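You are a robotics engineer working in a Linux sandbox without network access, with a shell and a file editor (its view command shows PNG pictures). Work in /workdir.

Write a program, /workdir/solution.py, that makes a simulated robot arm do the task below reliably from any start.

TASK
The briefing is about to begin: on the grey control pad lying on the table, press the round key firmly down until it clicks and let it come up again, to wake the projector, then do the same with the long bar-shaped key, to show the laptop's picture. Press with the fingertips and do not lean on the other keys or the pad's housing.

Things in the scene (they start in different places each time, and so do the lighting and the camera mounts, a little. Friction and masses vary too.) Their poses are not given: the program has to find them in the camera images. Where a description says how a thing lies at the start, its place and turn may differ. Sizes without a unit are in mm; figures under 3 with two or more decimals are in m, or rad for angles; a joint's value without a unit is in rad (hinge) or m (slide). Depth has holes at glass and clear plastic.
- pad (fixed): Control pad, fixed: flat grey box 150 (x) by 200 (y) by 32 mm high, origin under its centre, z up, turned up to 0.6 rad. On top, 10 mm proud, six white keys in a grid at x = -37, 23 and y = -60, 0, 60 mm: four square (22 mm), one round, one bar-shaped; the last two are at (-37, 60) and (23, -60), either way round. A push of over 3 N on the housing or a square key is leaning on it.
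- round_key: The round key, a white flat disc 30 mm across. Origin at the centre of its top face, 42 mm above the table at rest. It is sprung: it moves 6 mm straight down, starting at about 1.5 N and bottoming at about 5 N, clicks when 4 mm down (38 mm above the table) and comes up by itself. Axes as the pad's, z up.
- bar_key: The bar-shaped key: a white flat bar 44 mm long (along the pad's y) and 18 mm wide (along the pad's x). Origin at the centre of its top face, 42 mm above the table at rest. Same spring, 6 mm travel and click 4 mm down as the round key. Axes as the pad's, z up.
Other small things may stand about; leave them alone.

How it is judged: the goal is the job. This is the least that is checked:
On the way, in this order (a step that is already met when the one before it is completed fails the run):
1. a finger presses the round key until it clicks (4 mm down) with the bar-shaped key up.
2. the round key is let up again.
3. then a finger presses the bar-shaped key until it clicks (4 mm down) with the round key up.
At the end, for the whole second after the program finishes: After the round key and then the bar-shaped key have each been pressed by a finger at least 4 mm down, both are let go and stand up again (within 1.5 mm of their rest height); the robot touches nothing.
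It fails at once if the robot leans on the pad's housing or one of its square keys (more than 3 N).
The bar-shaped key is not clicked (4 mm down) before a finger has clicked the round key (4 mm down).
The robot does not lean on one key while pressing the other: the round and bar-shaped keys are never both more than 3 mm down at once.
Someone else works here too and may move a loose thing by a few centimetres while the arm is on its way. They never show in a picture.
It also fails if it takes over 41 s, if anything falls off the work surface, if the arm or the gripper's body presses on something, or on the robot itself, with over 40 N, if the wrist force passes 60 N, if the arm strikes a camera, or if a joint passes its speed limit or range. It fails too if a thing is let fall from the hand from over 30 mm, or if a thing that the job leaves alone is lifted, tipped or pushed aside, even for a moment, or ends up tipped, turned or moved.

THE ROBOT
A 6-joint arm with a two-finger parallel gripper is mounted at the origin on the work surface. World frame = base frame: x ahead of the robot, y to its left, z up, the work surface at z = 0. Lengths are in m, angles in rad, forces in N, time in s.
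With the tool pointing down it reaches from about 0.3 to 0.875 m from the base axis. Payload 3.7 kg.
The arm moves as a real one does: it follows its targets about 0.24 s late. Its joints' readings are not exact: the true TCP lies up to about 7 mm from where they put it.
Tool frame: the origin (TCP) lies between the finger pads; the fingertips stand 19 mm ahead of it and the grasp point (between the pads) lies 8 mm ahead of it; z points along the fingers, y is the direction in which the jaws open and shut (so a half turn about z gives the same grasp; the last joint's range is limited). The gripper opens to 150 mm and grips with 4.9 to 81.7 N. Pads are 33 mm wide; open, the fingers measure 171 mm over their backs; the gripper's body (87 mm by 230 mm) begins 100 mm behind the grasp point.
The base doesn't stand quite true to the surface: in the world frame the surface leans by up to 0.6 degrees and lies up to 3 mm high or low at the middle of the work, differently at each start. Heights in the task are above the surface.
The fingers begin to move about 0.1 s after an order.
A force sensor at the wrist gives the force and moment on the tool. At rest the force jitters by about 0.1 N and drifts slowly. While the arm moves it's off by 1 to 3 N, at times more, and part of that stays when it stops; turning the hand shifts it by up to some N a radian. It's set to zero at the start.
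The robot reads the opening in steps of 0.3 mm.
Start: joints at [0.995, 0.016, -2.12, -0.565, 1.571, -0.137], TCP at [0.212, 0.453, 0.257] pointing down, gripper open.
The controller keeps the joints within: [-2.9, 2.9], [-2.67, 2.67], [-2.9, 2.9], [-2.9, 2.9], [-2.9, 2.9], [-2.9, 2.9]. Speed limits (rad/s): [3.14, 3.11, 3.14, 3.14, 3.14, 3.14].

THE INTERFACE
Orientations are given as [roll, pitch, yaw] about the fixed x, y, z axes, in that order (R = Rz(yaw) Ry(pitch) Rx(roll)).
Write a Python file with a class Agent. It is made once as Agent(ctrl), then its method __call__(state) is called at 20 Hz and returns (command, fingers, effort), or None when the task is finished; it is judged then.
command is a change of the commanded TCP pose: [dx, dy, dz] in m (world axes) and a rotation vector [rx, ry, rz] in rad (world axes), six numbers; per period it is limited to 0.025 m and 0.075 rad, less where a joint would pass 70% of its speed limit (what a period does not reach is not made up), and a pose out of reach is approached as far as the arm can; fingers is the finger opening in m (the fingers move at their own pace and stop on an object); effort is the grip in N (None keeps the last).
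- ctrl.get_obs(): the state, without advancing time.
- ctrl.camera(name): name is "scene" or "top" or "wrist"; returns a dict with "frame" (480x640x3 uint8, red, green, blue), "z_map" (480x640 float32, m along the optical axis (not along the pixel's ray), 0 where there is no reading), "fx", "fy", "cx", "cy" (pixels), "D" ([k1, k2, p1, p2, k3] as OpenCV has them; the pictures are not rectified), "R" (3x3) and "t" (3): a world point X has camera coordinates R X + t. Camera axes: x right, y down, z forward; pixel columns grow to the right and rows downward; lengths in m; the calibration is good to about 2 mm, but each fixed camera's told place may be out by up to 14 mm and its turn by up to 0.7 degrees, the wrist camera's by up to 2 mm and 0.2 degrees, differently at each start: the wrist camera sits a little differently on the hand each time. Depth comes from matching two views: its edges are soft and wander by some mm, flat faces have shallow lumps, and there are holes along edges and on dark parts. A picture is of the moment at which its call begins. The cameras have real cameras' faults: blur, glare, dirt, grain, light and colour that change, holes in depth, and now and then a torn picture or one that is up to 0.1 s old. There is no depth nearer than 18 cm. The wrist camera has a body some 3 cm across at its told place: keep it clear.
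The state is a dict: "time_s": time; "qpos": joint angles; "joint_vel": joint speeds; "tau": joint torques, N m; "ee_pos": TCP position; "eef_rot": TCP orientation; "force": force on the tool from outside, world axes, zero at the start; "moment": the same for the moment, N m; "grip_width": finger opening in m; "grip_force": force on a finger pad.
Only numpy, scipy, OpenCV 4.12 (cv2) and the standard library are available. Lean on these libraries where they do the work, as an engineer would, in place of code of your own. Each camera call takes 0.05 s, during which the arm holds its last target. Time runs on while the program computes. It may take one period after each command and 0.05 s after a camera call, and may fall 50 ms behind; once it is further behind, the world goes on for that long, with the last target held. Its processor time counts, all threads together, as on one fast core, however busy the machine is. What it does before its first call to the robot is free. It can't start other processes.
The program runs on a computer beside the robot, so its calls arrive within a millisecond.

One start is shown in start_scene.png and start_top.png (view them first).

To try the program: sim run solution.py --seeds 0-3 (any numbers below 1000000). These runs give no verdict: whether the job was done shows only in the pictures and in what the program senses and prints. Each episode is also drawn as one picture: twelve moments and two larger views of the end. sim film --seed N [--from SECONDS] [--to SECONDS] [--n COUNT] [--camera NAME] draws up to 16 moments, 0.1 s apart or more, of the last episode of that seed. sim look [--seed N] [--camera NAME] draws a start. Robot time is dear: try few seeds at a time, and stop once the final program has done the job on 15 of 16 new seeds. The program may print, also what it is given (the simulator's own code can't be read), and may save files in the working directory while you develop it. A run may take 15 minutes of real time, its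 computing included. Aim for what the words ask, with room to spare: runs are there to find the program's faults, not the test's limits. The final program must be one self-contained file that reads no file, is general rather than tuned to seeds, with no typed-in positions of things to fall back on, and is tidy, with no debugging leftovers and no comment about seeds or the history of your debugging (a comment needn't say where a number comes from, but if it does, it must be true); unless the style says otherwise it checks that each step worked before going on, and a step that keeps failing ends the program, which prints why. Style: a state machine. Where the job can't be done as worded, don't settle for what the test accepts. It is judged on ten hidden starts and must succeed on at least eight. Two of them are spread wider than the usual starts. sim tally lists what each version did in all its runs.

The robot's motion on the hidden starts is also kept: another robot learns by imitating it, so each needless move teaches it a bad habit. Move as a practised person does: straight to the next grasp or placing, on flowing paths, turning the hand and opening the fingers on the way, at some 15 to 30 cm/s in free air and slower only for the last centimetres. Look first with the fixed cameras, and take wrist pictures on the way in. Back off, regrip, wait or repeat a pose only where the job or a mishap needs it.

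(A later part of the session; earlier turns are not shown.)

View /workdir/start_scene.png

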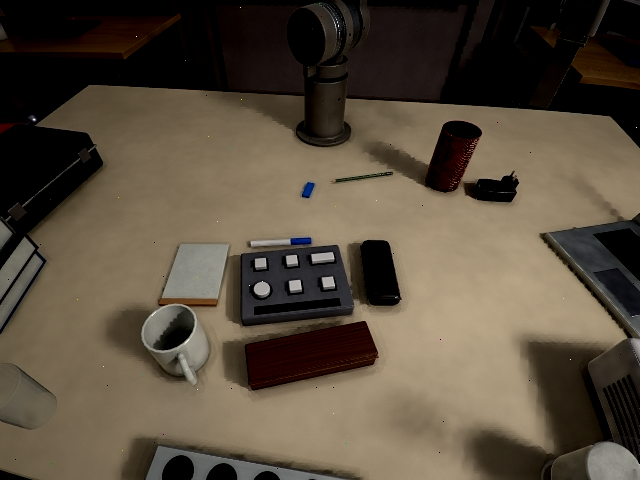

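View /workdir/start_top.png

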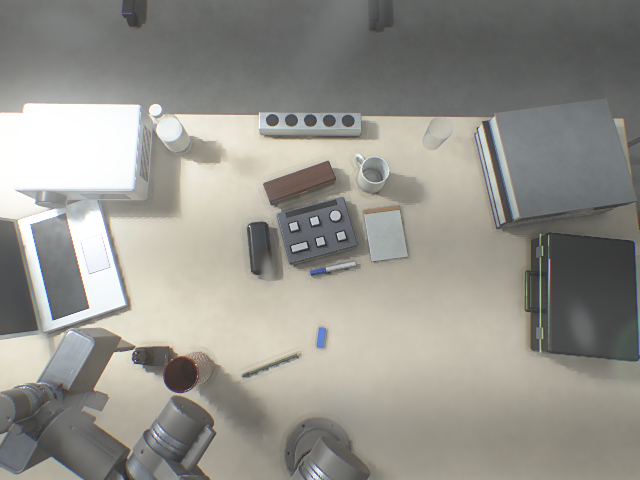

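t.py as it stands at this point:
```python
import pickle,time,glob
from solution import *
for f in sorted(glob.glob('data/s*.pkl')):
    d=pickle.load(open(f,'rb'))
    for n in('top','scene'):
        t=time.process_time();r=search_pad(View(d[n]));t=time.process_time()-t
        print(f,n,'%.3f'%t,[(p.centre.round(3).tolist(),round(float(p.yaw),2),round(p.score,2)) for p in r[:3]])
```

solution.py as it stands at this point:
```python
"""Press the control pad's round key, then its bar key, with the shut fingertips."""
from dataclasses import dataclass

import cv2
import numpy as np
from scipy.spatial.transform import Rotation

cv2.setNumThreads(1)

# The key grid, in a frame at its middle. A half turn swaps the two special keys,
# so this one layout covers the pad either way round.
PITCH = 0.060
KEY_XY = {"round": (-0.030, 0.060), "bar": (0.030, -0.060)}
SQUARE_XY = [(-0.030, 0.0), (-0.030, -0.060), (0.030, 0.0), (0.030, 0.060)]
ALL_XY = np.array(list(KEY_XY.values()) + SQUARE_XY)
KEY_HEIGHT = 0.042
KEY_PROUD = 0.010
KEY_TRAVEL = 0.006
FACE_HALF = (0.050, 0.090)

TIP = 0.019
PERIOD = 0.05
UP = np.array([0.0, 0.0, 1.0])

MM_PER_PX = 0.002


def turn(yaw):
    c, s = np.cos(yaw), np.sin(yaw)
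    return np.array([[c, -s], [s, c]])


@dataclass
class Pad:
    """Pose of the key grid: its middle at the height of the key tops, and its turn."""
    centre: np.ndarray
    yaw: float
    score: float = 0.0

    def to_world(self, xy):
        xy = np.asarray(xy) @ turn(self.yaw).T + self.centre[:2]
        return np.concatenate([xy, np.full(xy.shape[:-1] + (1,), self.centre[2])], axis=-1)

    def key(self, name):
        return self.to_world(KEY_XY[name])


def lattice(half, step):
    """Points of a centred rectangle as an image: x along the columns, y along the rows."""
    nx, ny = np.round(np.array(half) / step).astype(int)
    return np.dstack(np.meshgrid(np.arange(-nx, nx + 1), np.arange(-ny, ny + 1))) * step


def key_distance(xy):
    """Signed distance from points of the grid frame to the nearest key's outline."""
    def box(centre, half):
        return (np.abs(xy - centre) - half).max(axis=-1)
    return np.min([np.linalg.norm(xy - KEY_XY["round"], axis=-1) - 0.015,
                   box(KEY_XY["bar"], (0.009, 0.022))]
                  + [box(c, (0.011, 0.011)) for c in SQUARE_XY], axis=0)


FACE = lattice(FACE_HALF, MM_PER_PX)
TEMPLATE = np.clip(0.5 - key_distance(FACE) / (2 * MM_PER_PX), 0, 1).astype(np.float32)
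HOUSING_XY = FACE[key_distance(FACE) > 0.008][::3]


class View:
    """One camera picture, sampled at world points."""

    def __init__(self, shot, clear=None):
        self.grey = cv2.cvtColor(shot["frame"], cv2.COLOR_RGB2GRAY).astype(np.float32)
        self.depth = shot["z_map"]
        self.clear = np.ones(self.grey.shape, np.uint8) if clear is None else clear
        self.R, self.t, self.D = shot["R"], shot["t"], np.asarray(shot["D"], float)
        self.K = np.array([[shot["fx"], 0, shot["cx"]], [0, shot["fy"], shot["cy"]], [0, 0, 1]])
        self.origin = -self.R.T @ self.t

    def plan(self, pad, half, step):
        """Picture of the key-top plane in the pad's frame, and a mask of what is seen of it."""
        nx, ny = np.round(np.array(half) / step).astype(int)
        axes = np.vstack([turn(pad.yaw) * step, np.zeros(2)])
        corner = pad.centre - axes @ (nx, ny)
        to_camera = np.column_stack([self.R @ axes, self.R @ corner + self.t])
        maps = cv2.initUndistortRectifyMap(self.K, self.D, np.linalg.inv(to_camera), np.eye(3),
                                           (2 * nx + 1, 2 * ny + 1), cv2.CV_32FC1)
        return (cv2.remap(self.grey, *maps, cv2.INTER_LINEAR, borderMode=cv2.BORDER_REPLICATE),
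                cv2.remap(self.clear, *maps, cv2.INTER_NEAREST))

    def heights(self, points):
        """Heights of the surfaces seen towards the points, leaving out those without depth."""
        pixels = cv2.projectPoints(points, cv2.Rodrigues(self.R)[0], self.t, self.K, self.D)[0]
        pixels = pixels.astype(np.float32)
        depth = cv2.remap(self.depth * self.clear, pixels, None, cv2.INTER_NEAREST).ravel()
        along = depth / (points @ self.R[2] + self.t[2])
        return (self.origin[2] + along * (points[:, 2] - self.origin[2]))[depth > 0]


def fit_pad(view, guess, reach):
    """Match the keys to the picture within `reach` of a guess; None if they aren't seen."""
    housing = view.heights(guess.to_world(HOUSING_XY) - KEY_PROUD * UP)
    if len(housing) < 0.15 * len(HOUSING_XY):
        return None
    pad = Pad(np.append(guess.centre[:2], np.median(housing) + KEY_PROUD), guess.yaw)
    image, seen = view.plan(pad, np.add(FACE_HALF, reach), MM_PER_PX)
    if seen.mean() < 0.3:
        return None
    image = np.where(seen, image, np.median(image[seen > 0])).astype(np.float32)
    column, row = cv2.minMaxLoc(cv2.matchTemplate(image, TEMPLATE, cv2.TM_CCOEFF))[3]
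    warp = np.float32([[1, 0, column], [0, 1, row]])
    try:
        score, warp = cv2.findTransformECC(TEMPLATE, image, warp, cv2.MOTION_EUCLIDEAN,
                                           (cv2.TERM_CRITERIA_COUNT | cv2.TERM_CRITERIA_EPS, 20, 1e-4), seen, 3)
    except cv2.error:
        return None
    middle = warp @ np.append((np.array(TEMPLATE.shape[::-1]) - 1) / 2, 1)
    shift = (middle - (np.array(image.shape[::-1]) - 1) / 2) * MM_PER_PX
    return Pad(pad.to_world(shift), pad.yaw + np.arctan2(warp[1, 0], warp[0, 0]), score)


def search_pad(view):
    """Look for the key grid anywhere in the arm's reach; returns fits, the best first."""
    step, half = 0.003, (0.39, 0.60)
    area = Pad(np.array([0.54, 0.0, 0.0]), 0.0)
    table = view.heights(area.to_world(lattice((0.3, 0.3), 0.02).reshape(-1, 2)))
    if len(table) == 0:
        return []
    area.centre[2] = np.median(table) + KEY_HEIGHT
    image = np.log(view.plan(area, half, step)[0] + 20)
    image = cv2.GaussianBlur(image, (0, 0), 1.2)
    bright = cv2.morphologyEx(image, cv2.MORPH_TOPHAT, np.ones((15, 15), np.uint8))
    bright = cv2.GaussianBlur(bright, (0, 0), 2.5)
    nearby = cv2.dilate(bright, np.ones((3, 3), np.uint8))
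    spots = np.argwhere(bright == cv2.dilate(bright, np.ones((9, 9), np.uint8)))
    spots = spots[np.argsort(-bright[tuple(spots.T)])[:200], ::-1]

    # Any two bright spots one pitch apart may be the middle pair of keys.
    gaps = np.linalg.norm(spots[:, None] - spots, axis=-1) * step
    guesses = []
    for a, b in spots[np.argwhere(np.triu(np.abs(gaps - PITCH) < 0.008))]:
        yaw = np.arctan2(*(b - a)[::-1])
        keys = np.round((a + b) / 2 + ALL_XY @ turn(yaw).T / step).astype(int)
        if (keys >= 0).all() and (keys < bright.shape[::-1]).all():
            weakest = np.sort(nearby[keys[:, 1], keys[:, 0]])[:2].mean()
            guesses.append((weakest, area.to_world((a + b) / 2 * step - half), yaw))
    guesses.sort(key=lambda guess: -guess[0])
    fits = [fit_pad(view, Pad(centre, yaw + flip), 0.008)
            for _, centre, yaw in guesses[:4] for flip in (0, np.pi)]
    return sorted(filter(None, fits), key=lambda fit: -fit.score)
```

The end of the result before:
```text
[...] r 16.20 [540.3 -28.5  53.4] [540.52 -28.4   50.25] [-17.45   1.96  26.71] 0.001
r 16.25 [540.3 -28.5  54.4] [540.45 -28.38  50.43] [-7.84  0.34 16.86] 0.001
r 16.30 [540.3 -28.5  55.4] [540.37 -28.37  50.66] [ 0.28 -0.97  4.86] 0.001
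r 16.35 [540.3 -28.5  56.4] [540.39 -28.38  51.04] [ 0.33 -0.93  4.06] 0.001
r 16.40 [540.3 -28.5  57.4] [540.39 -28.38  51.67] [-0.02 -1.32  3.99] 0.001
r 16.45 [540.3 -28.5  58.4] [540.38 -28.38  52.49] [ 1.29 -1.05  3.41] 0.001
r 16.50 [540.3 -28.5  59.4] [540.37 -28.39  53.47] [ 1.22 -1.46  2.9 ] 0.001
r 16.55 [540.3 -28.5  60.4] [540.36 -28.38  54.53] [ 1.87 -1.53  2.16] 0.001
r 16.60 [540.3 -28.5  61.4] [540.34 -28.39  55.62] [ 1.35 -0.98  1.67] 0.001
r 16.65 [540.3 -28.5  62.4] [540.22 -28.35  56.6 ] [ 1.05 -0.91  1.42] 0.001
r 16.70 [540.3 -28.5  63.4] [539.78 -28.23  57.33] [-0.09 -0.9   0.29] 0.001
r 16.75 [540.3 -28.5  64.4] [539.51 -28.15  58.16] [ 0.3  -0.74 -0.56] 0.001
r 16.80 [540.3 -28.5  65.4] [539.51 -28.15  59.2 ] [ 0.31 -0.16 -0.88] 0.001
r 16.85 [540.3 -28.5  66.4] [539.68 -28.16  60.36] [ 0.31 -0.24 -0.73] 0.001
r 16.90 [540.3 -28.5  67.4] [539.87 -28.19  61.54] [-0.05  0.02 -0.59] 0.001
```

```bash
cd /workdir; cat > t2.py <<'E'
import pickle,time,glob
from vision import *
log,shots,c,yaw=pickle.load(open(glob.glob('data/e*.pkl')[0],'rb'))
clear=np.ones((480,640),'u1');clear[335:]=0;cv2.fillConvexPoly(clear,np.array([(315,232),(385,232),(455,340),(305,340)]),0)
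ims=[]
for sh,st in shots:
    t=time.process_time();f=fit_pad(View(sh,clear),Pad(c,yaw),.03);t=time.process_time()-t
    print('%.2f %.3f'%(st['time_s'],t),st['ee_pos'].round(3),f and ((f.centre*1e3).round(1),round(f.yaw,3),round(f.score,2)))
    im=sh['frame'][...,::-1].copy();cv2.drawContours(im,cv2.findContours(clear,0,1)[0],-1,(0,0,255));ims.append(cv2.resize(im,None,fx=.6,fy=.6))
cv2.imwrite('a.png',np.vstack([np.hstack(ims[i:i+4]) for i in(0,4,8)]))
E
python3 t2.py
```

View /workdir/a.png

```text
1.65 0.017 [0.426 0.141 0.242] (array([577.5, -81.8,  38. ]), np.float64(3.243), 0.91)
1.80 0.013 [0.456 0.094 0.235] (array([577.6, -83. ,  38. ]), np.float64(3.24), 0.91)
1.95 0.013 [0.482 0.056 0.228] (array([577.9, -83.1,  38. ]), np.float64(3.244), 0.9)
2.10 0.012 [0.508 0.017 0.219] (array([578.1, -83.8,  38.3]), np.float64(3.245), 0.91)
2.25 0.012 [ 0.534 -0.022  0.208] (array([578.3, -84.3,  38.5]), np.float64(3.247), 0.9)
2.40 0.013 [ 0.556 -0.056  0.195] (array([578.2, -84.4,  38.6]), np.float64(3.249), 0.89)
2.55 0.011 [ 0.573 -0.083  0.18 ] (array([578.2, -84.6,  39. ]), np.float64(3.25), 0.87)
2.70 0.011 [ 0.587 -0.104  0.166] (array([578. , -84.9,  39.2]), np.float64(3.249), 0.85)
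2.85 0.012 [ 0.597 -0.119  0.152] (array([578.1, -85.2,  39.4]), np.float64(3.253), 0.87)
3.00 0.014 [ 0.605 -0.13   0.138] (array([577.2, -85.1,  39.4]), np.float64(3.246), 0.86)
3.15 0.012 [ 0.61  -0.137  0.124] (array([577.2, -85.4,  39.6]), np.float64(3.245), 0.81)
3.30 0.019 [ 0.613 -0.141  0.112] (array([577.7, -85.3,  39.6]), np.float64(3.245), 0.77)
3.45 0.032 [ 0.614 -0.143  0.103] (array([577.6, -85.4,  39.5]), np.float64(3.247), 0.78)
3.60 0.012 [ 0.615 -0.144  0.097] (array([577.8, -85.6,  39.7]), np.float64(3.252), 0.79)
3.75 0.011 [ 0.615 -0.144  0.093] (array([578. , -85.8,  39.7]), np.float64(3.257), 0.79)
3.90 0.013 [ 0.615 -0.144  0.092] (array([578.1, -85.8,  39.6]), np.float64(3.258), 0.79)
4.05 0.011 [ 0.615 -0.144  0.092] (array([578. , -85.8,  39.6]), np.float64(3.258), 0.79)
4.20 0.010 [ 0.615 -0.144  0.092] (array([578. , -85.8,  39.7]), np.float64(3.258), 0.79)
```

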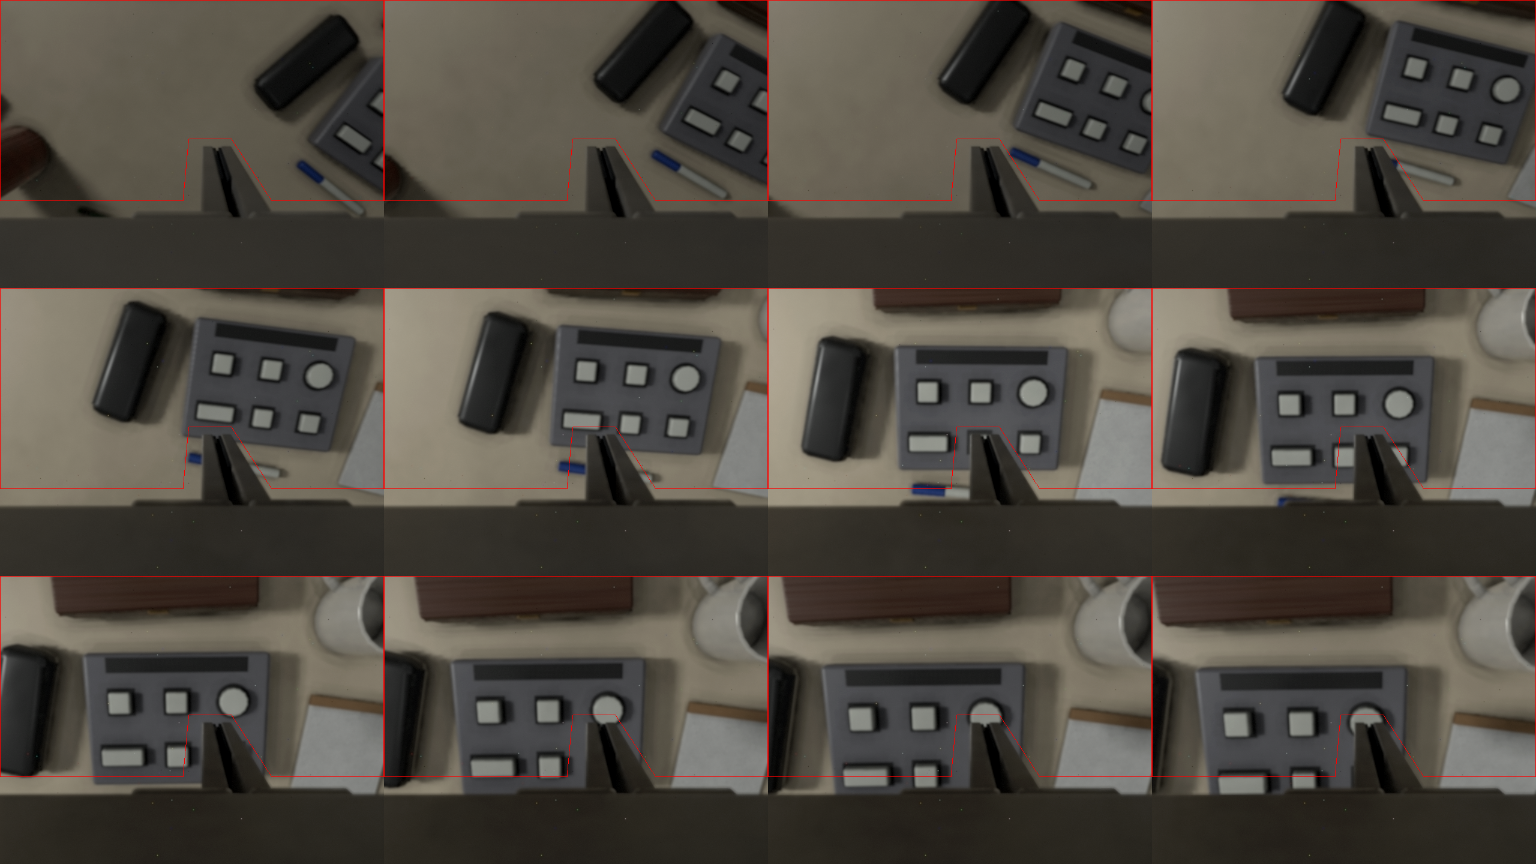

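```bash
cd /workdir; cat > solution.py <<'E'
"""Press the control pad's round key, then its bar key, with the shut fingertips.

The fixed cameras find the pad and tell the two keys apart; wrist pictures taken on the way in
sharpen its pose. A key's end stop is too stiff for the lagging arm to halt on force, so the
fingers feel for the key's top and are then sent only as far as its known stroke.

States: look -> (travel -> feel -> press -> release) for each key -> withdraw.
"""
from dataclasses import dataclass

import cv2
import numpy as np

cv2.setNumThreads(1)

UP = np.array([0.0, 0.0, 1.0])

# The keys, in a frame at the middle of their grid. A half turn swaps the round key and the bar,
# so this one layout covers the pad either way round.
KEY_ORDER = ("round", "bar")
KEY_XY = {"round": (-0.030, 0.060), "bar": (0.030, -0.060)}
SQUARE_XY = [(-0.030, 0.0), (-0.030, -0.060), (0.030, 0.0), (0.030, 0.060)]
GRID_XY = np.array(list(KEY_XY.values()) + SQUARE_XY)
PITCH = 0.060
FACE_HALF = (0.050, 0.090)      # the part of the pad's top that is matched
KEY_HEIGHT = 0.042
KEY_PROUD = 0.010
KEY_STROKE = 0.006
KEY_PRELOAD = 1.5
KEY_FULL_FORCE = 5.0
KEY_STIFFNESS = (KEY_FULL_FORCE - KEY_PRELOAD) / KEY_STROKE

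# Seeing
FIT_STEP = 0.002                # m per pixel of the plan view that is matched
FIXED_SCORE = 0.70              # least correlation that counts as the pad
WRIST_SCORE = 0.60
LAYOUT_MARGIN = 0.04            # lead in correlation over the pad turned half round
VIEW_RANGE = 0.14               # the wrist camera sees the keys from this far to the side
PICTURE_INTERVAL = 0.14
AGREEING_FITS = 3
AGREEMENT = 0.004

# Moving
PERIOD = 0.05
MAX_STEP = 0.024
MAX_TURN = 0.07
TIP = 0.019                     # fingertips ahead of the TCP
GRIP = 20.0
CRUISE_SPEED = 0.27
ACCELERATION = 0.6
FEEL_SPEED = 0.012
CREEP_SPEED = 0.002
RELEASE_SPEED = 0.025
HOVER = 0.006                   # feeling begins this far above the key
LOOK_HEIGHT = 0.045             # the fingers go no lower until the wrist camera has the pad
HOP_HANDLE = 0.035
RETRY_HANDLE = 0.11
WITHDRAW_HEIGHT = 0.06

# Pressing
TOUCH_FORCE = 0.9
BOTTOM_FORCE = 6.0
BUMP_FORCE = 15.0
OVERDRIVE = 0.0004              # aim this far beyond the end stop
CLICKED_DEPTH = 0.0045
MISS_DEPTH = 0.005              # give up feeling this far below the expected key top
AIM_TOLERANCE = 0.006
MAX_TRIES = 3
STATE_TIMEOUT = 7.0


def turn(yaw):
    c, s = np.cos(yaw), np.sin(yaw)
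    return np.array([[c, -s], [s, c]])


def lattice(half, step):
    """Points of a centred rectangle as an image: x along the columns, y along the rows."""
    nx, ny = np.round(np.array(half) / step).astype(int)
    return np.dstack(np.meshgrid(np.arange(-nx, nx + 1), np.arange(-ny, ny + 1))) * step


def key_distance(xy):
    """Signed distance from points of the grid frame to the nearest key's outline."""
    def box(centre, half):
        return (np.abs(xy - centre) - half).max(axis=-1)

    disc = np.linalg.norm(xy - KEY_XY["round"], axis=-1) - 0.015
    bar = box(KEY_XY["bar"], (0.009, 0.022))
    return np.min([disc, bar] + [box(centre, 0.011) for centre in SQUARE_XY], axis=0)


FACE_XY = lattice(FACE_HALF, FIT_STEP)
HOUSING_XY = FACE_XY[key_distance(FACE_XY) > 0.008][::3]
# White keys, each in a dark surround, on grey.
TEMPLATE = np.interp(key_distance(FACE_XY), [-0.002, 0.002, 0.004, 0.007],
                     [1.0, -0.25, -0.25, 0.0]).astype(np.float32)
# The pixels of a wrist picture that the gripper's body and shut fingers leave clear.
WRIST_CLEAR = np.ones((480, 640), np.uint8)
WRIST_CLEAR[335:] = 0
cv2.fillConvexPoly(WRIST_CLEAR, np.int32([(315, 232), (385, 232), (455, 340), (305, 340)]), 0)


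@dataclass
class Pad:
    """Pose of the key grid: its middle at the height of the key tops, and its turn."""
    centre: np.ndarray
    yaw: float
    score: float = 0.0

    def to_world(self, xy):
        return np.asarray(xy) @ np.vstack([turn(self.yaw), np.zeros(2)]).T + self.centre


class View:
    """One camera picture, sampled at world points."""

    def __init__(self, shot, clear=None):
        self.grey = cv2.cvtColor(shot["frame"], cv2.COLOR_RGB2GRAY).astype(np.float32)
        self.clear = np.ones(self.grey.shape, np.uint8) if clear is None else clear
        self.depth = shot["z_map"] * self.clear
        self.R, self.t, self.D = shot["R"], shot["t"], np.asarray(shot["D"], float)
        self.K = np.array([[shot["fx"], 0, shot["cx"]], [0, shot["fy"], shot["cy"]], [0, 0, 1]])

    def plan(self, pad, half, step):
        """Picture of the key-top plane in the pad's frame, and a mask of what is seen of it."""
        nx, ny = np.round(np.array(half) / step).astype(int)
        axes = np.vstack([turn(pad.yaw) * step, np.zeros(2)])
        corner = pad.centre - axes @ (nx, ny)
        to_camera = np.column_stack([self.R @ axes, self.R @ corner + self.t])
        maps = cv2.initUndistortRectifyMap(self.K, self.D, np.linalg.inv(to_camera), np.eye(3),
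                                           (2 * nx + 1, 2 * ny + 1), cv2.CV_32FC1)
        return (cv2.remap(self.grey, *maps, cv2.INTER_LINEAR, borderMode=cv2.BORDER_REPLICATE),
                cv2.remap(self.clear, *maps, cv2.INTER_NEAREST))

    def heights(self, points):
        """Heights of the surfaces seen towards the points, leaving out those without depth."""
        pixels = cv2.projectPoints(points, cv2.Rodrigues(self.R)[0], self.t, self.K, self.D)[0]
        depth = cv2.remap(self.depth, pixels.astype(np.float32), None, cv2.INTER_NEAREST).ravel()
        along = depth / (points @ self.R[2] + self.t[2])
        camera_z = -self.R[:, 2] @ self.t
        return (camera_z + along * (points[:, 2] - camera_z))[depth > 0]


def fit_pad(view, guess, reach):
    """Match the keys to the picture within `reach` of a guess; None if they can't be seen."""
    housing = view.heights(guess.to_world(HOUSING_XY) - KEY_PROUD * UP)
    if len(housing) < 0.1 * len(HOUSING_XY):
        return None
    pad = Pad(np.append(guess.centre[:2], np.median(housing) + KEY_PROUD), guess.yaw)
    image, seen = view.plan(pad, np.add(FACE_HALF, reach), FIT_STEP)
    if seen.mean() < 0.45:
        return None
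    image[seen == 0] = np.median(image[seen > 0])
    column, row = cv2.minMaxLoc(cv2.matchTemplate(image, TEMPLATE, cv2.TM_CCOEFF))[3]
    warp = np.float32([[1, 0, column], [0, 1, row]])
    criteria = (cv2.TERM_CRITERIA_COUNT | cv2.TERM_CRITERIA_EPS, 20, 1e-4)
    try:
        score, warp = cv2.findTransformECC(TEMPLATE, image, warp, cv2.MOTION_EUCLIDEAN,
                                           criteria, seen, 3)
    except cv2.error:
        return None
    middle = warp @ np.append((np.array(TEMPLATE.shape[::-1]) - 1) / 2, 1)
    shift = (middle - (np.array(image.shape[::-1]) - 1) / 2) * FIT_STEP
    return Pad(pad.to_world(shift), pad.yaw + np.arctan2(warp[1, 0], warp[0, 0]), score)


def search_grid(view):
    """The best match to the keys anywhere on the table ahead of the arm, or None."""
    step, half = 0.003, (0.39, 0.60)
    area = Pad(np.array([0.54, 0.0, 0.0]), 0.0)
    table = view.heights(area.to_world(lattice((0.3, 0.3), 0.02).reshape(-1, 2)))
    if len(table) == 0:
        return None
    area.centre[2] = np.median(table) + KEY_HEIGHT
    image = cv2.GaussianBlur(np.log(view.plan(area, half, step)[0] + 20), (0, 0), 1.2)
    bright = cv2.morphologyEx(image, cv2.MORPH_TOPHAT, np.ones((15, 15), np.uint8))
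    bright = cv2.GaussianBlur(bright, (0, 0), 2.5)
    spots = np.argwhere(bright == cv2.dilate(bright, np.ones((9, 9), np.uint8)))
    spots = spots[np.argsort(-bright[tuple(spots.T)])[:200], ::-1]

    # Any two bright spots one pitch apart may be the middle pair of keys.
    gaps = np.linalg.norm(spots[:, None] - spots, axis=-1) * step
    guesses = []
    for a, b in spots[np.argwhere(np.triu(np.abs(gaps - PITCH) < 0.008))]:
        yaw = np.arctan2(*(b - a)[::-1])
        keys = np.round((a + b) / 2 + GRID_XY @ turn(yaw).T / step).astype(int)
        if (keys >= 0).all() and (keys < bright.shape[::-1]).all():
            dimmest = np.sort(bright[keys[:, 1], keys[:, 0]])[:2].mean()
            guesses.append(Pad(area.to_world((a + b) / 2 * step - half), yaw, dimmest))
    fits = [fit_pad(view, Pad(guess.centre, guess.yaw + flip), 0.008)
            for guess in sorted(guesses, key=lambda pad: -pad.score)[:4] for flip in (0, np.pi)]
    return max(filter(None, fits), key=lambda pad: pad.score, default=None)


def find_pad(views):
    """The pad as the fixed cameras see it; None unless it is clear which key is which."""
    grids = (search_grid(view) for view in views)
    grid = next((pad for pad in grids if pad and pad.score > FIXED_SCORE), None)
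    if grid is None:
        return None
    pairs = [[fit_pad(view, Pad(grid.centre, grid.yaw + flip), 0.04) for flip in (0, np.pi)]
             for view in views]
    pairs = [pair for pair in pairs if all(pair) and max(pad.score for pad in pair) > FIXED_SCORE]
    if not pairs:
        return None
    lead = np.mean([same.score - turned.score for same, turned in pairs])
    if abs(lead) < LAYOUT_MARGIN:
        return None
    return median_pad([same if lead > 0 else turned for same, turned in pairs])


def median_pad(fits):
    return Pad(np.median([pad.centre for pad in fits], axis=0),
               np.median([pad.yaw for pad in fits]))


class Arc:
    """A cubic Bezier path that comes straight down on a goal, which may shift on the way."""

    SAMPLES = np.linspace(0, 1, 200)

    def __init__(self, start, start_handle, end_handle, speed):
        self.start, self.start_handle, self.end_handle = start, start_handle, end_handle
        self.speed = speed
        self.u = 0.0
        self.progress = 0.0

    def point(self, u, goal):
        u = np.asarray(u)[..., None]
        return ((1 - u) ** 3 * self.start
                + 3 * u * (1 - u) ** 2 * (self.start + self.start_handle)
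                + 3 * u ** 2 * (1 - u) * (goal + self.end_handle * UP)
                + u ** 3 * goal)

    def advance(self, goal, dt, stop_short):
        """The next point: slowing to feeling speed at the goal, or to rest `stop_short` of it."""
        chords = np.linalg.norm(np.diff(self.point(self.SAMPLES, goal), axis=0), axis=1)
        lengths = np.append(0, np.cumsum(chords))
        done = np.interp(self.u, self.SAMPLES, lengths)
        left = max(lengths[-1] - stop_short - done, 0)
        braking = min(np.sqrt(2 * ACCELERATION * left), 7 * left)
        self.speed = min(CRUISE_SPEED, self.speed + ACCELERATION * dt,
                         braking + (0 if stop_short else FEEL_SPEED))
        done += min(self.speed * dt, MAX_STEP)
        self.u = np.interp(done, lengths, self.SAMPLES)
        self.progress = done / lengths[-1]
        return self.point(self.u, goal)


class Agent:
    """The state machine. A state sets the fingertips' target and returns the next state."""

    def __init__(self, ctrl):
        self.ctrl = ctrl
        self.state = self.look
        self.keys_left = list(KEY_ORDER)
        self.tries = 0
        self.failure = None
        self.now = self.entered = self.dt = 0.0
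        self.tip = self.force = None            # as measured
        self.target = self.yaw = None           # as wanted
        self.sent = self.sent_yaw = None        # as commanded so far
        self.opening = None

        self.pad = None
        self.fits = []
        self.confirmed = False
        self.last_picture = -np.inf

        self.arc = self.goal = self.yaw_span = None
        self.samples = []                       # (tip height, force) since the state began
        self.free_force = 0.0
        self.key_top = None                     # as felt
        self.lift_speed = self.lift_to = None

    def __call__(self, obs):
        self.dt = np.clip(obs["time_s"] - self.now, PERIOD, 2 * PERIOD)
        self.now = obs["time_s"]
        self.tip = obs["ee_pos"] - TIP * UP
        self.force = obs["force"][2]
        if self.sent is None:
            self.target = self.sent = self.tip
            self.yaw = self.sent_yaw = obs["eef_rot"][2]
            self.opening = obs["grip_width"]
        self.samples.append((self.tip[2], self.force))

        if self.now - self.entered > STATE_TIMEOUT and self.state != self.withdraw:
            following = self.give_up(f"'{self.state.__name__}' timed out"
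                                     + ("" if self.confirmed else " with no clear view of the pad"))
        else:
            following = self.state(obs)
        if following is None:
            print(f"Stopped: {self.failure}." if self.failure else "Both keys clicked and came up.")
            return None
        if following != self.state:
            self.state, self.entered, self.samples = following, self.now, []
        return self.command(), self.opening, GRIP

    def command(self):
        step = self.target - self.sent
        step = step * MAX_STEP / max(np.linalg.norm(step), MAX_STEP)
        twist = np.clip(self.yaw - self.sent_yaw, -MAX_TURN, MAX_TURN)
        self.sent, self.sent_yaw = self.sent + step, self.sent_yaw + twist
        return np.append(step, twist * UP)

    @property
    def key(self):
        """The top of the key to press next."""
        return self.pad.to_world(KEY_XY[self.keys_left[0]])

    # States

    def look(self, obs):
        """Find the pad with the fixed cameras and set off for the first key."""
        self.pad = find_pad([View(self.ctrl.camera(name)) for name in ("scene", "top")])
        if self.pad is None:
            return self.look
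        self.opening = 0.0
        way = self.key + HOVER * UP - self.target
        return self.start_travel(2 / 3 * way * (1, 1, 0), -2 / 3 * way[2], 0.0)

    def travel(self, obs):
        """Follow the arc to just above the key, turning the hand square to the pad."""
        if self.force - self.free_force > BUMP_FORCE and self.arc.progress > 0.1:
            return self.give_up("the hand met something on its way")
        self.watch_pad(obs)
        self.goal = self.goal + 0.4 * (self.key + HOVER * UP - self.goal)
        self.target = self.arc.advance(self.goal, self.dt, 0 if self.confirmed else LOOK_HEIGHT)
        share = min(self.arc.progress / 0.8, 1)
        self.yaw = np.interp(share * share * (3 - 2 * share), (0, 1), self.yaw_span)
        return self.feel if self.arc.progress >= 1 else self.travel

    def feel(self, obs):
        """Sink steadily until the key's preload shows as a step in the force."""
        self.target = np.append(self.key[:2], self.target[2] - FEEL_SPEED * PERIOD)
        above = self.tip[2] - self.key[2]
        if above > HOVER or len(self.samples) < 5:
            return self.feel
        if np.linalg.norm((self.tip - self.key)[:2]) > AIM_TOLERANCE:
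            return self.retry("the fingers were not over it")
        heights, forces = np.transpose(self.samples)
        self.free_force = np.median(forces[:-2])
        loads = forces[-2:] - self.free_force
        if loads.min() > TOUCH_FORCE or loads[-1] > KEY_FULL_FORCE:
            sunk = np.clip((loads[0] - KEY_PRELOAD - 0.5) / KEY_STIFFNESS, 0, KEY_STROKE)
            self.key_top = heights[-2] + sunk + FEEL_SPEED * PERIOD / 2
            return self.press
        return self.retry("it was not felt") if above < -MISS_DEPTH else self.feel

    def press(self, obs):
        """Push through the key's stroke, then creep on until its end stop is felt."""
        load, depth = self.force - self.free_force, self.key_top - self.tip[2]
        if load > BOTTOM_FORCE:
            if depth < CLICKED_DEPTH:
                return self.retry("it stopped short of the click")
            self.target = self.target + RELEASE_SPEED * PERIOD * UP
            return self.release
        if depth > KEY_STROKE + 0.003:
            return self.retry("its end stop was not felt")
        if depth < KEY_STROKE / 3 and load < TOUCH_FORCE / 2:
            return self.feel
        left = self.target[2] - (self.key_top - KEY_STROKE - OVERDRIVE)
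        self.target = self.target - np.clip(left, CREEP_SPEED * PERIOD, FEEL_SPEED * PERIOD) * UP
        return self.press

    def release(self, obs):
        """Rise off the key, checking that its spring follows the fingers up."""
        self.target = self.target + RELEASE_SPEED * PERIOD * UP
        if self.tip[2] < self.key_top - 0.001:
            return self.release
        loads = [force - self.free_force for height, force in self.samples
                 if 0.0005 < self.key_top - height < 0.004]
        if not loads or np.mean(loads) < TOUCH_FORCE / 2:
            return self.retry("it did not come up")
        self.pad.centre[2] = self.key_top
        self.keys_left.pop(0)
        self.tries = 0
        if self.keys_left:
            return self.start_travel(HOP_HANDLE * UP, HOP_HANDLE, RELEASE_SPEED)
        return self.start_withdraw(RELEASE_SPEED)

    def withdraw(self, obs):
        """Lift clear of the pad and finish."""
        left = self.lift_to - self.target[2]
        self.lift_speed = min(self.lift_speed + ACCELERATION * PERIOD,
                              np.sqrt(2 * ACCELERATION * max(left, 0)))
        self.target = self.target + min(self.lift_speed * PERIOD, left) * UP
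        if self.tip[2] > self.lift_to - 0.005:
            return None
        if self.now - self.entered > STATE_TIMEOUT:
            self.failure = self.failure or "the hand did not lift clear"
            return None
        return self.withdraw

    # Transitions

    def start_travel(self, start_handle, end_handle, speed):
        self.arc = Arc(self.target, start_handle, end_handle, speed)
        self.goal = self.key + HOVER * UP
        # Of the two ways to be square to the pad, this keeps the wrist camera on the far side.
        self.yaw_span = (self.yaw, (self.pad.yaw + np.pi / 2) % np.pi - np.pi / 2)
        return self.travel

    def start_withdraw(self, speed):
        self.lift_speed, self.lift_to = speed, self.target[2] + WITHDRAW_HEIGHT
        return self.withdraw

    def retry(self, reason):
        """Back off, look at the pad afresh and come down on the same key again."""
        reason = f"the {self.keys_left[0]} key: {reason}"
        self.tries += 1
        if self.tries >= MAX_TRIES:
            return self.give_up(reason)
        print(f"Trying again, {reason}.")
        self.fits, self.confirmed = [], False
        return self.start_travel(RETRY_HANDLE * UP, RETRY_HANDLE, RELEASE_SPEED)

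    def give_up(self, reason):
        self.failure = reason
        return None if self.pad is None else self.start_withdraw(0.0)

    # Sensing

    def watch_pad(self, obs):
        """Take wrist pictures on the way in, until enough of them agree on the pad's pose."""
        if (self.confirmed or self.now - self.last_picture < PICTURE_INTERVAL
                or obs["grip_width"] > 0.01 or self.tip[2] - self.key[2] < LOOK_HEIGHT / 2
                or np.linalg.norm((self.tip - self.pad.centre)[:2]) > VIEW_RANGE):
            return
        self.last_picture = self.now
        fit = fit_pad(View(self.ctrl.camera("wrist"), WRIST_CLEAR), self.pad, 0.035)
        if fit is None or fit.score < WRIST_SCORE:
            return
        self.fits.append(fit)
        agreeing = [pad for pad in self.fits if np.linalg.norm(pad.centre - fit.centre) < AGREEMENT]
        self.confirmed = len(agreeing) >= AGREEING_FITS
        self.pad = median_pad(agreeing if self.confirmed else self.fits)
E
cat > t.py <<'E'
import pickle,time,glob
from solution import *
for f in sorted(glob.glob('data/s*.pkl')):
    d=pickle.load(open(f,'rb'));V=[View(d[n]) for n in('scene','top')]
    t=time.process_time();p=find_pad(V);t=time.process_time()-t
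    print(f,'%.3f'%t,p.centre.round(3),round(p.yaw,2),[[round(fit_pad(v,Pad(p.centre,p.yaw+k),.04).score,2) for k in(0,np.pi)]+[round(search_grid(v).score,2)] for v in V])
E
python3 t.py; sed -i 's/from vision/from solution/' t2.py; python3 t2.py
cat > tail.py <<'E'

import pickle
_fit=fit_pad; FITS=[]
def fit_pad(v,g,r):
    f=_fit(v,g,r)
    if r>.03: FITS.append((r,f and (f.centre*1e3).round(1).tolist(),f and round(float(f.score),2)))
    return f
_A=Agent
class Agent(_A):
    def __call__(s,o):
        if not hasattr(s,'log'): s.log=[];s.ev=[]
        a=s.state.__name__; sm=s.samples; kz=s.pad.centre[2] if s.pad else 0
        r=_A.__call__(s,o); s.log.append((o,s.sent.copy(),a)); b=s.state.__name__
        if a!=b:
            e='%s@%.2f'%(b,s.now)
            if b=='press': e+='(top-pred %.1f base %.1f)'%((s.key_top-kz)*1e3,s.free_force)
            if b=='release': e+='(depth %.1f)'%((s.key_top-s.tip[2])*1e3)
            if a=='release': e+='(pk %.0f back %s)'%(max(f for h,f in sm),[round(float(f-s.free_force),1) for h,f in sm if .0005<s.key_top-h<.004])
            s.ev.append(e)
        if r is None:
            print('fixed',[f[2] for f in FITS if f[0]==.04],FITS[0][1],'wrist',[f[1:] for f in FITS if f[0]!=.04], 'yaw %.2f'%s.yaw); print(' '.join(s.ev))
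            if s.pad: pickle.dump((s.log,[],0,0),open('data/r%d.pkl'%int(abs(s.pad.centre[1])*1e4),'wb'))
        return r
E
cat solution.py tail.py > dev.py
```

```text
data/s0.pkl 0.183 [ 0.579 -0.093  0.042] 3.24 [[0.93, 0.78, 0.93], [0.94, 0.76, 0.94]]
data/s1.pkl 0.187 [ 0.523 -0.001  0.043] 2.66 [[0.94, 0.8, 0.94], [0.95, 0.77, 0.95]]
data/s2.pkl 0.133 [0.535 0.033 0.053] 2.56 [[0.93, 0.79, 0.93], [0.88, 0.72, 0.88]]
data/s3.pkl 0.136 [0.488 0.212 0.037] 3.68 [[0.93, 0.79, 0.93], [0.91, 0.75, 0.91]]
data/s4.pkl 0.131 [0.532 0.158 0.041] 6.02 [[0.94, 0.78, 0.94], [0.93, 0.75, 0.93]]
data/s5.pkl 0.158 [ 0.572 -0.024  0.044] 2.64 [[0.94, 0.8, 0.94], [0.97, 0.79, 0.97]]
1.65 0.010 [0.426 0.141 0.242] None
1.80 0.012 [0.456 0.094 0.235] (array([577.5, -82.8,  38. ]), np.float64(3.242), 0.95)
1.95 0.011 [0.482 0.056 0.228] (array([577.8, -83.1,  38. ]), np.float64(3.244), 0.94)
2.10 0.011 [0.508 0.017 0.219] (array([578.1, -83.9,  38.3]), np.float64(3.245), 0.95)
2.25 0.011 [ 0.534 -0.022  0.208] (array([578.3, -84.4,  38.5]), np.float64(3.247), 0.95)
2.40 0.010 [ 0.556 -0.056  0.195] (array([578.4, -84.6,  38.6]), np.float64(3.248), 0.94)
2.55 0.011 [ 0.573 -0.083  0.18 ] (array([578.3, -84.8,  39. ]), np.float64(3.25), 0.92)
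2.70 0.012 [ 0.587 -0.104  0.166] (array([578.2, -85.2,  39.2]), np.float64(3.25), 0.91)
2.85 0.010 [ 0.597 -0.119  0.152] (array([578.3, -85.5,  39.4]), np.float64(3.252), 0.91)
3.00 0.012 [ 0.605 -0.13   0.138] (array([577.9, -85.5,  39.4]), np.float64(3.249), 0.9)
3.15 0.011 [ 0.61  -0.137  0.124] (array([578. , -85.8,  39.6]), np.float64(3.247), 0.87)
3.30 0.028 [ 0.613 -0.141  0.112] (array([578.1, -85.8,  39.6]), np.float64(3.243), 0.84)
3.45 0.012 [ 0.614 -0.143  0.103] (array([578. , -86. ,  39.5]), np.float64(3.25), 0.84)
3.60 0.011 [ 0.615 -0.144  0.097] (array([578.2, -86.1,  39.7]), np.float64(3.252), 0.85)
3.75 0.011 [ 0.615 -0.144  0.093] (array([578.2, -86.2,  39.7]), np.float64(3.254), 0.85)
3.90 0.011 [ 0.615 -0.144  0.092] (array([578.2, -86.2,  39.6]), np.float64(3.255), 0.85)
4.05 0.010 [ 0.615 -0.144  0.092] (array([578.2, -86.2,  39.6]), np.float64(3.255), 0.85)
4.20 0.011 [ 0.615 -0.144  0.092] (array([578.2, -86.2,  39.7]), np.float64(3.255), 0.85)
```

```bash
cd /workdir; sed -i 's/BUMP_FORCE and self.arc.progress > 0.1:/BUMP_FORCE and self.now - self.entered > 0.6:/' solution.py; cat solution.py tail.py > dev.py; sim run dev.py --seeds 0-3
```

```text
seed 0: ran (10.06 s, 0.06 s of it while the program computed)
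  peaks (forces smoothed over 0.04 s; joint_speed as a share of its limit): {'wrist_N': 11.55, 'joint_speed': 0.25}
  printed:
    Both keys clicked and came up.
    fixed [0.93, 0.79, 0.88, 0.72] [529.3, 31.4, 57.5] wrist [([530.1, 37.4, 42.2], 0.97), ([530.1, 37.9, 42.6], 0.96), ([530.1, 38.4, 42.8], 0.94)] yaw -0.58
    travel@0.00 feel@3.01 press@3.91(top-pred -0.0 base -0.3) release@4.41(depth 5.9) travel@4.91(pk 10 back [2.9, 2.3]) feel@5.91 press@6.76(top-pred 0.7 base -0.0) release@7.41(depth 6.1) withdraw@7.96(pk 9 back [2.9, 3.1, 2.4])
seed 1: ran (9.46 s, 0.06 s of it while the program computed)
  peaks (forces smoothed over 0.04 s; joint_speed as a share of its limit): {'wrist_N': 10.64, 'joint_speed': 0.22}
  printed:
    Both keys clicked and came up.
    fixed [0.93, 0.79, 0.91, 0.75] [497.3, 201.4, 37.6] wrist [([484.8, 209.3, 38.4], 0.91), ([484.8, 209.4, 38.5], 0.92), ([484.9, 209.4, 38.8], 0.92)] yaw 0.55
    travel@0.00 feel@2.56 press@3.36(top-pred 1.4 base -0.0) release@3.96(depth 6.1) travel@4.46(pk 9 back [3.6, 2.9, 1.8]) feel@5.46 press@6.26(top-pred 1.2 base -0.2) release@6.86(depth 6.1) withdraw@7.36(pk 10 back [2.8, 2.5])
seed 2: ran (10.04 s, 0.09 s of it while the program computed)
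  peaks (forces smoothed over 0.04 s; joint_speed as a share of its limit): {'wrist_N': 13.41, 'joint_speed': 0.25}
  printed:
    Both keys clicked and came up.
    fixed [0.94, 0.79, 0.95, 0.77] [515.9, 2.1, 34.2] wrist [([517.7, -2.8, 39.4], 0.97), ([517.7, -2.3, 39.5], 0.96), ([517.8, -2.0, 39.7], 0.96)] yaw -0.49
    travel@0.00 feel@3.14 press@4.09(top-pred -0.7 base 0.2) release@4.59(depth 5.9) travel@5.09(pk 12 back [3.3, 2.0, 1.7]) feel@6.09 press@6.89(top-pred 1.1 base -0.2) release@7.44(depth 6.0) withdraw@7.94(pk 10 back [2.6, 2.5, 1.7])
seed 3: ran (10.73 s, 0.08 s of it while the program computed)
  peaks (forces smoothed over 0.04 s; joint_speed as a share of its limit): {'wrist_N': 12.57, 'joint_speed': 0.21}
  printed:
    Both keys clicked and came up.
    fixed [0.93, 0.78, 0.94, 0.76] [579.3, -87.7, 34.4] wrist [([578.4, -84.1, 38.2], 0.95), ([578.4, -84.3, 38.5], 0.94), ([578.5, -84.5, 38.5], 0.94)] yaw 0.11
    travel@0.00 feel@3.58 press@4.58(top-pred -1.0 base -0.1) release@5.18(depth 5.8) travel@5.68(pk 10 back [3.0, 2.6, 2.1]) feel@6.68 press@7.58(top-pred -0.0 base -0.4) release@8.13(depth 5.9) withdraw@8.63(pk 11 back [3.9, 3.0, 2.6])
seed 0 drawn, picture: /workdir/pics/film_13_0.png
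seed 1 drawn, picture: /workdir/pics/film_13_1.png
seed 2 drawn, picture: /workdir/pics/film_13_2.png
seed 3 drawn, picture: /workdir/pics/film_13_3.png
4 run
```

View /workdir/pics/film_13_1.png

```bash
cd /workdir; cat > p.py <<'E'
import pickle,glob,numpy as np
for f in sorted(glob.glob('data/r*.pkl'))[:4]:
    log=pickle.load(open(f,'rb'))[0]
    t=np.array([l[0]['time_s'] for l in log]);P=np.array([l[0]['ee_pos'] for l in log]);F=np.array([l[0]['force'][2] for l in log])
    v=np.linalg.norm(np.diff(P,axis=0),axis=1)/np.diff(t)
    print(f,'max|Fz| travel',max(abs(l[0]['force'][2]) for l in log if l[2]=='travel').round(1));print((v*100).round().astype(int).tolist())
print((P[:,2]*1e3-19).round().astype(int).tolist())
E
python3 p.py
```

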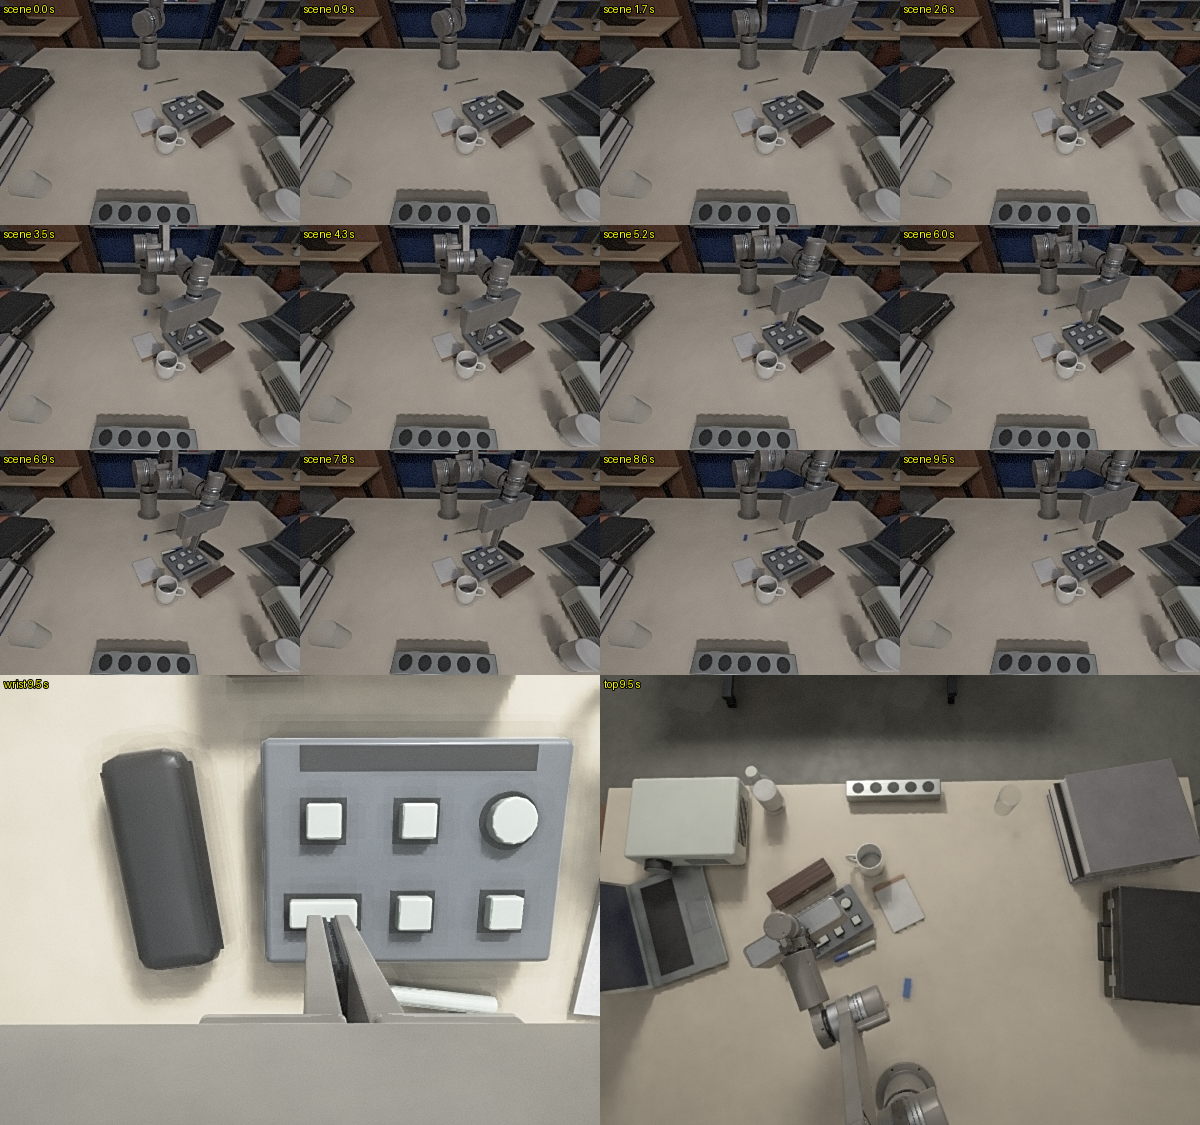

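```text
data/r2093.pkl max|Fz| travel 4.0
[0, 0, 0, 2, 4, 6, 9, 11, 14, 17, 19, 22, 23, 24, 25, 26, 26, 26, 27, 27, 27, 27, 27, 27, 27, 27, 26, 23, 23, 23, 24, 24, 24, 26, 28, 29, 28, 28, 27, 26, 25, 24, 21, 17, 14, 10, 8, 5, 4, 3, 2, 2, 2, 2, 2, 2, 2, 2, 1, 1, 1, 1, 1, 1, 1, 1, 1, 1, 1, 1, 0, 0, 0, 0, 0, 0, 0, 1, 1, 2, 2, 3, 2, 2, 2, 2, 3, 4, 6, 8, 10, 13, 16, 19, 21, 23, 24, 24, 24, 23, 20, 17, 14, 11, 8, 6, 4, 3, 2, 2, 2, 2, 1, 1, 1, 1, 1, 1, 1, 1, 1, 1, 1, 1, 1, 1, 1, 1, 0, 0, 0, 0, 0, 0, 0, 1, 1, 2, 2, 2, 2, 2, 2, 3, 3, 4, 6, 8, 10, 13, 15, 15, 14, 13, 10, 7, 4]
data/r22.pkl max|Fz| travel 2.7
[0, 0, 0, 2, 4, 7, 9, 12, 14, 17, 19, 22, 23, 24, 25, 26, 26, 27, 27, 27, 27, 27, 27, 27, 27, 27, 27, 27, 27, 27, 27, 27, 27, 27, 27, 27, 27, 27, 27, 27, 26, 23, 23, 23, 24, 24, 24, 26, 28, 29, 28, 27, 25, 23, 20, 16, 13, 10, 7, 5, 4, 3, 2, 2, 2, 2, 2, 2, 2, 1, 1, 1, 1, 1, 1, 1, 1, 1, 1, 1, 1, 1, 1, 1, 0, 0, 0, 0, 0, 1, 1, 2, 2, 2, 2, 2, 2, 2, 3, 4, 6, 8, 10, 13, 16, 19, 21, 23, 24, 24, 24, 23, 20, 17, 14, 11, 8, 6, 4, 3, 2, 2, 2, 2, 1, 1, 1, 1, 1, 1, 1, 1, 1, 1, 1, 1, 1, 1, 1, 1, 0, 0, 0, 0, 0, 0, 1, 1, 2, 2, 2, 2, 2, 2, 2, 3, 4, 6, 8, 10, 13, 15, 15, 14, 13, 10, 7, 4]
data/r379.pkl max|Fz| travel 2.2
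[0, 0, 0, 2, 4, 7, 9, 12, 14, 17, 19, 22, 23, 24, 25, 26, 26, 27, 27, 27, 27, 27, 27, 27, 27, 27, 27, 27, 27, 27, 27, 27, 27, 27, 27, 27, 27, 27, 26, 23, 23, 23, 24, 24, 24, 26, 28, 29, 28, 27, 25, 22, 19, 16, 12, 9, 6, 5, 3, 3, 2, 2, 2, 2, 2, 2, 2, 1, 1, 1, 1, 1, 1, 1, 1, 1, 1, 1, 1, 1, 1, 0, 0, 0, 0, 0, 1, 1, 2, 2, 2, 2, 2, 2, 2, 3, 4, 6, 8, 10, 13, 16, 19, 21, 23, 24, 24, 24, 23, 21, 17, 14, 11, 8, 6, 4, 3, 2, 2, 2, 1, 1, 1, 1, 1, 1, 1, 1, 1, 1, 1, 1, 1, 1, 1, 1, 1, 1, 0, 0, 0, 0, 0, 0, 0, 0, 1, 1, 2, 2, 2, 2, 2, 2, 2, 3, 3, 4, 6, 8, 11, 13, 15, 15, 14, 13, 10, 7, 4]
data/r842.pkl max|Fz| travel 2.6
[0, 0, 0, 2, 4, 7, 9, 12, 14, 17, 19, 22, 23, 24, 25, 26, 26, 27, 27, 27, 27, 27, 27, 27, 27, 27, 27, 27, 27, 27, 27, 27, 27, 27, 27, 27, 27, 27, 27, 27, 27, 27, 27, 27, 27, 27, 27, 27, 27, 23, 23, 23, 23, 24, 23, 26, 28, 29, 28, 27, 26, 24, 21, 17, 14, 10, 8, 5, 4, 3, 2, 2, 2, 2, 2, 2, 1, 1, 1, 1, 1, 2, 1, 1, 1, 1, 1, 1, 1, 1, 1, 1, 1, 1, 0, 0, 0, 0, 0, 0, 0, 0, 1, 2, 2, 2, 2, 2, 2, 2, 3, 4, 6, 8, 10, 13, 16, 19, 21, 22, 24, 24, 24, 23, 21, 17, 14, 10, 8, 6, 4, 3, 2, 2, 2, 2, 1, 1, 1, 1, 1, 1, 1, 1, 1, 1, 1, 1, 1, 1, 1, 1, 1, 1, 0, 0, 0, 0, 0, 0, 1, 1, 2, 2, 2, 2, 2, 2, 2, 3, 4, 6, 8, 11, 13, 15, 15, 14, 13, 10, 7, 4]
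[238, 238, 238, 238, 238, 238, 238, 238, 238, 238, 238, 238, 238, 238, 238, 238, 238, 238, 238, 237, 237, 236, 235, 235, 234, 233, 233, 232, 231, 231, 230, 229, 227, 226, 224, 223, 222, 220, 219, 217, 215, 213, 211, 209, 206, 204, 201, 198, 195, 188, 185, 178, 174, 164, 158, 152, 146, 138, 129, 119, 108, 97, 87, 77, 69, 62, 57, 54, 51, 49, 48, 47, 46, 45, 44, 43, 43, 42, 41, 41, 40, 39, 38, 38, 37, 37, 36, 35, 35, 34, 34, 33, 33, 32, 32, 32, 32, 32, 32, 32, 32, 32, 32, 32, 33, 34, 35, 37, 38, 39, 40, 41, 43, 47, 50, 54, 58, 61, 64, 66, 67, 68, 68, 67, 65, 62, 59, 57, 54, 51, 49, 47, 46, 45, 44, 43, 42, 42, 41, 40, 40, 39, 38, 38, 37, 37, 36, 35, 35, 34, 34, 33, 33, 32, 32, 32, 32, 32, 32, 32, 32, 32, 33, 33, 35, 36, 37, 38, 39, 40, 42, 44, 47, 51, 56, 63, 70, 77, 85, 91, 96, 99, 101]
```

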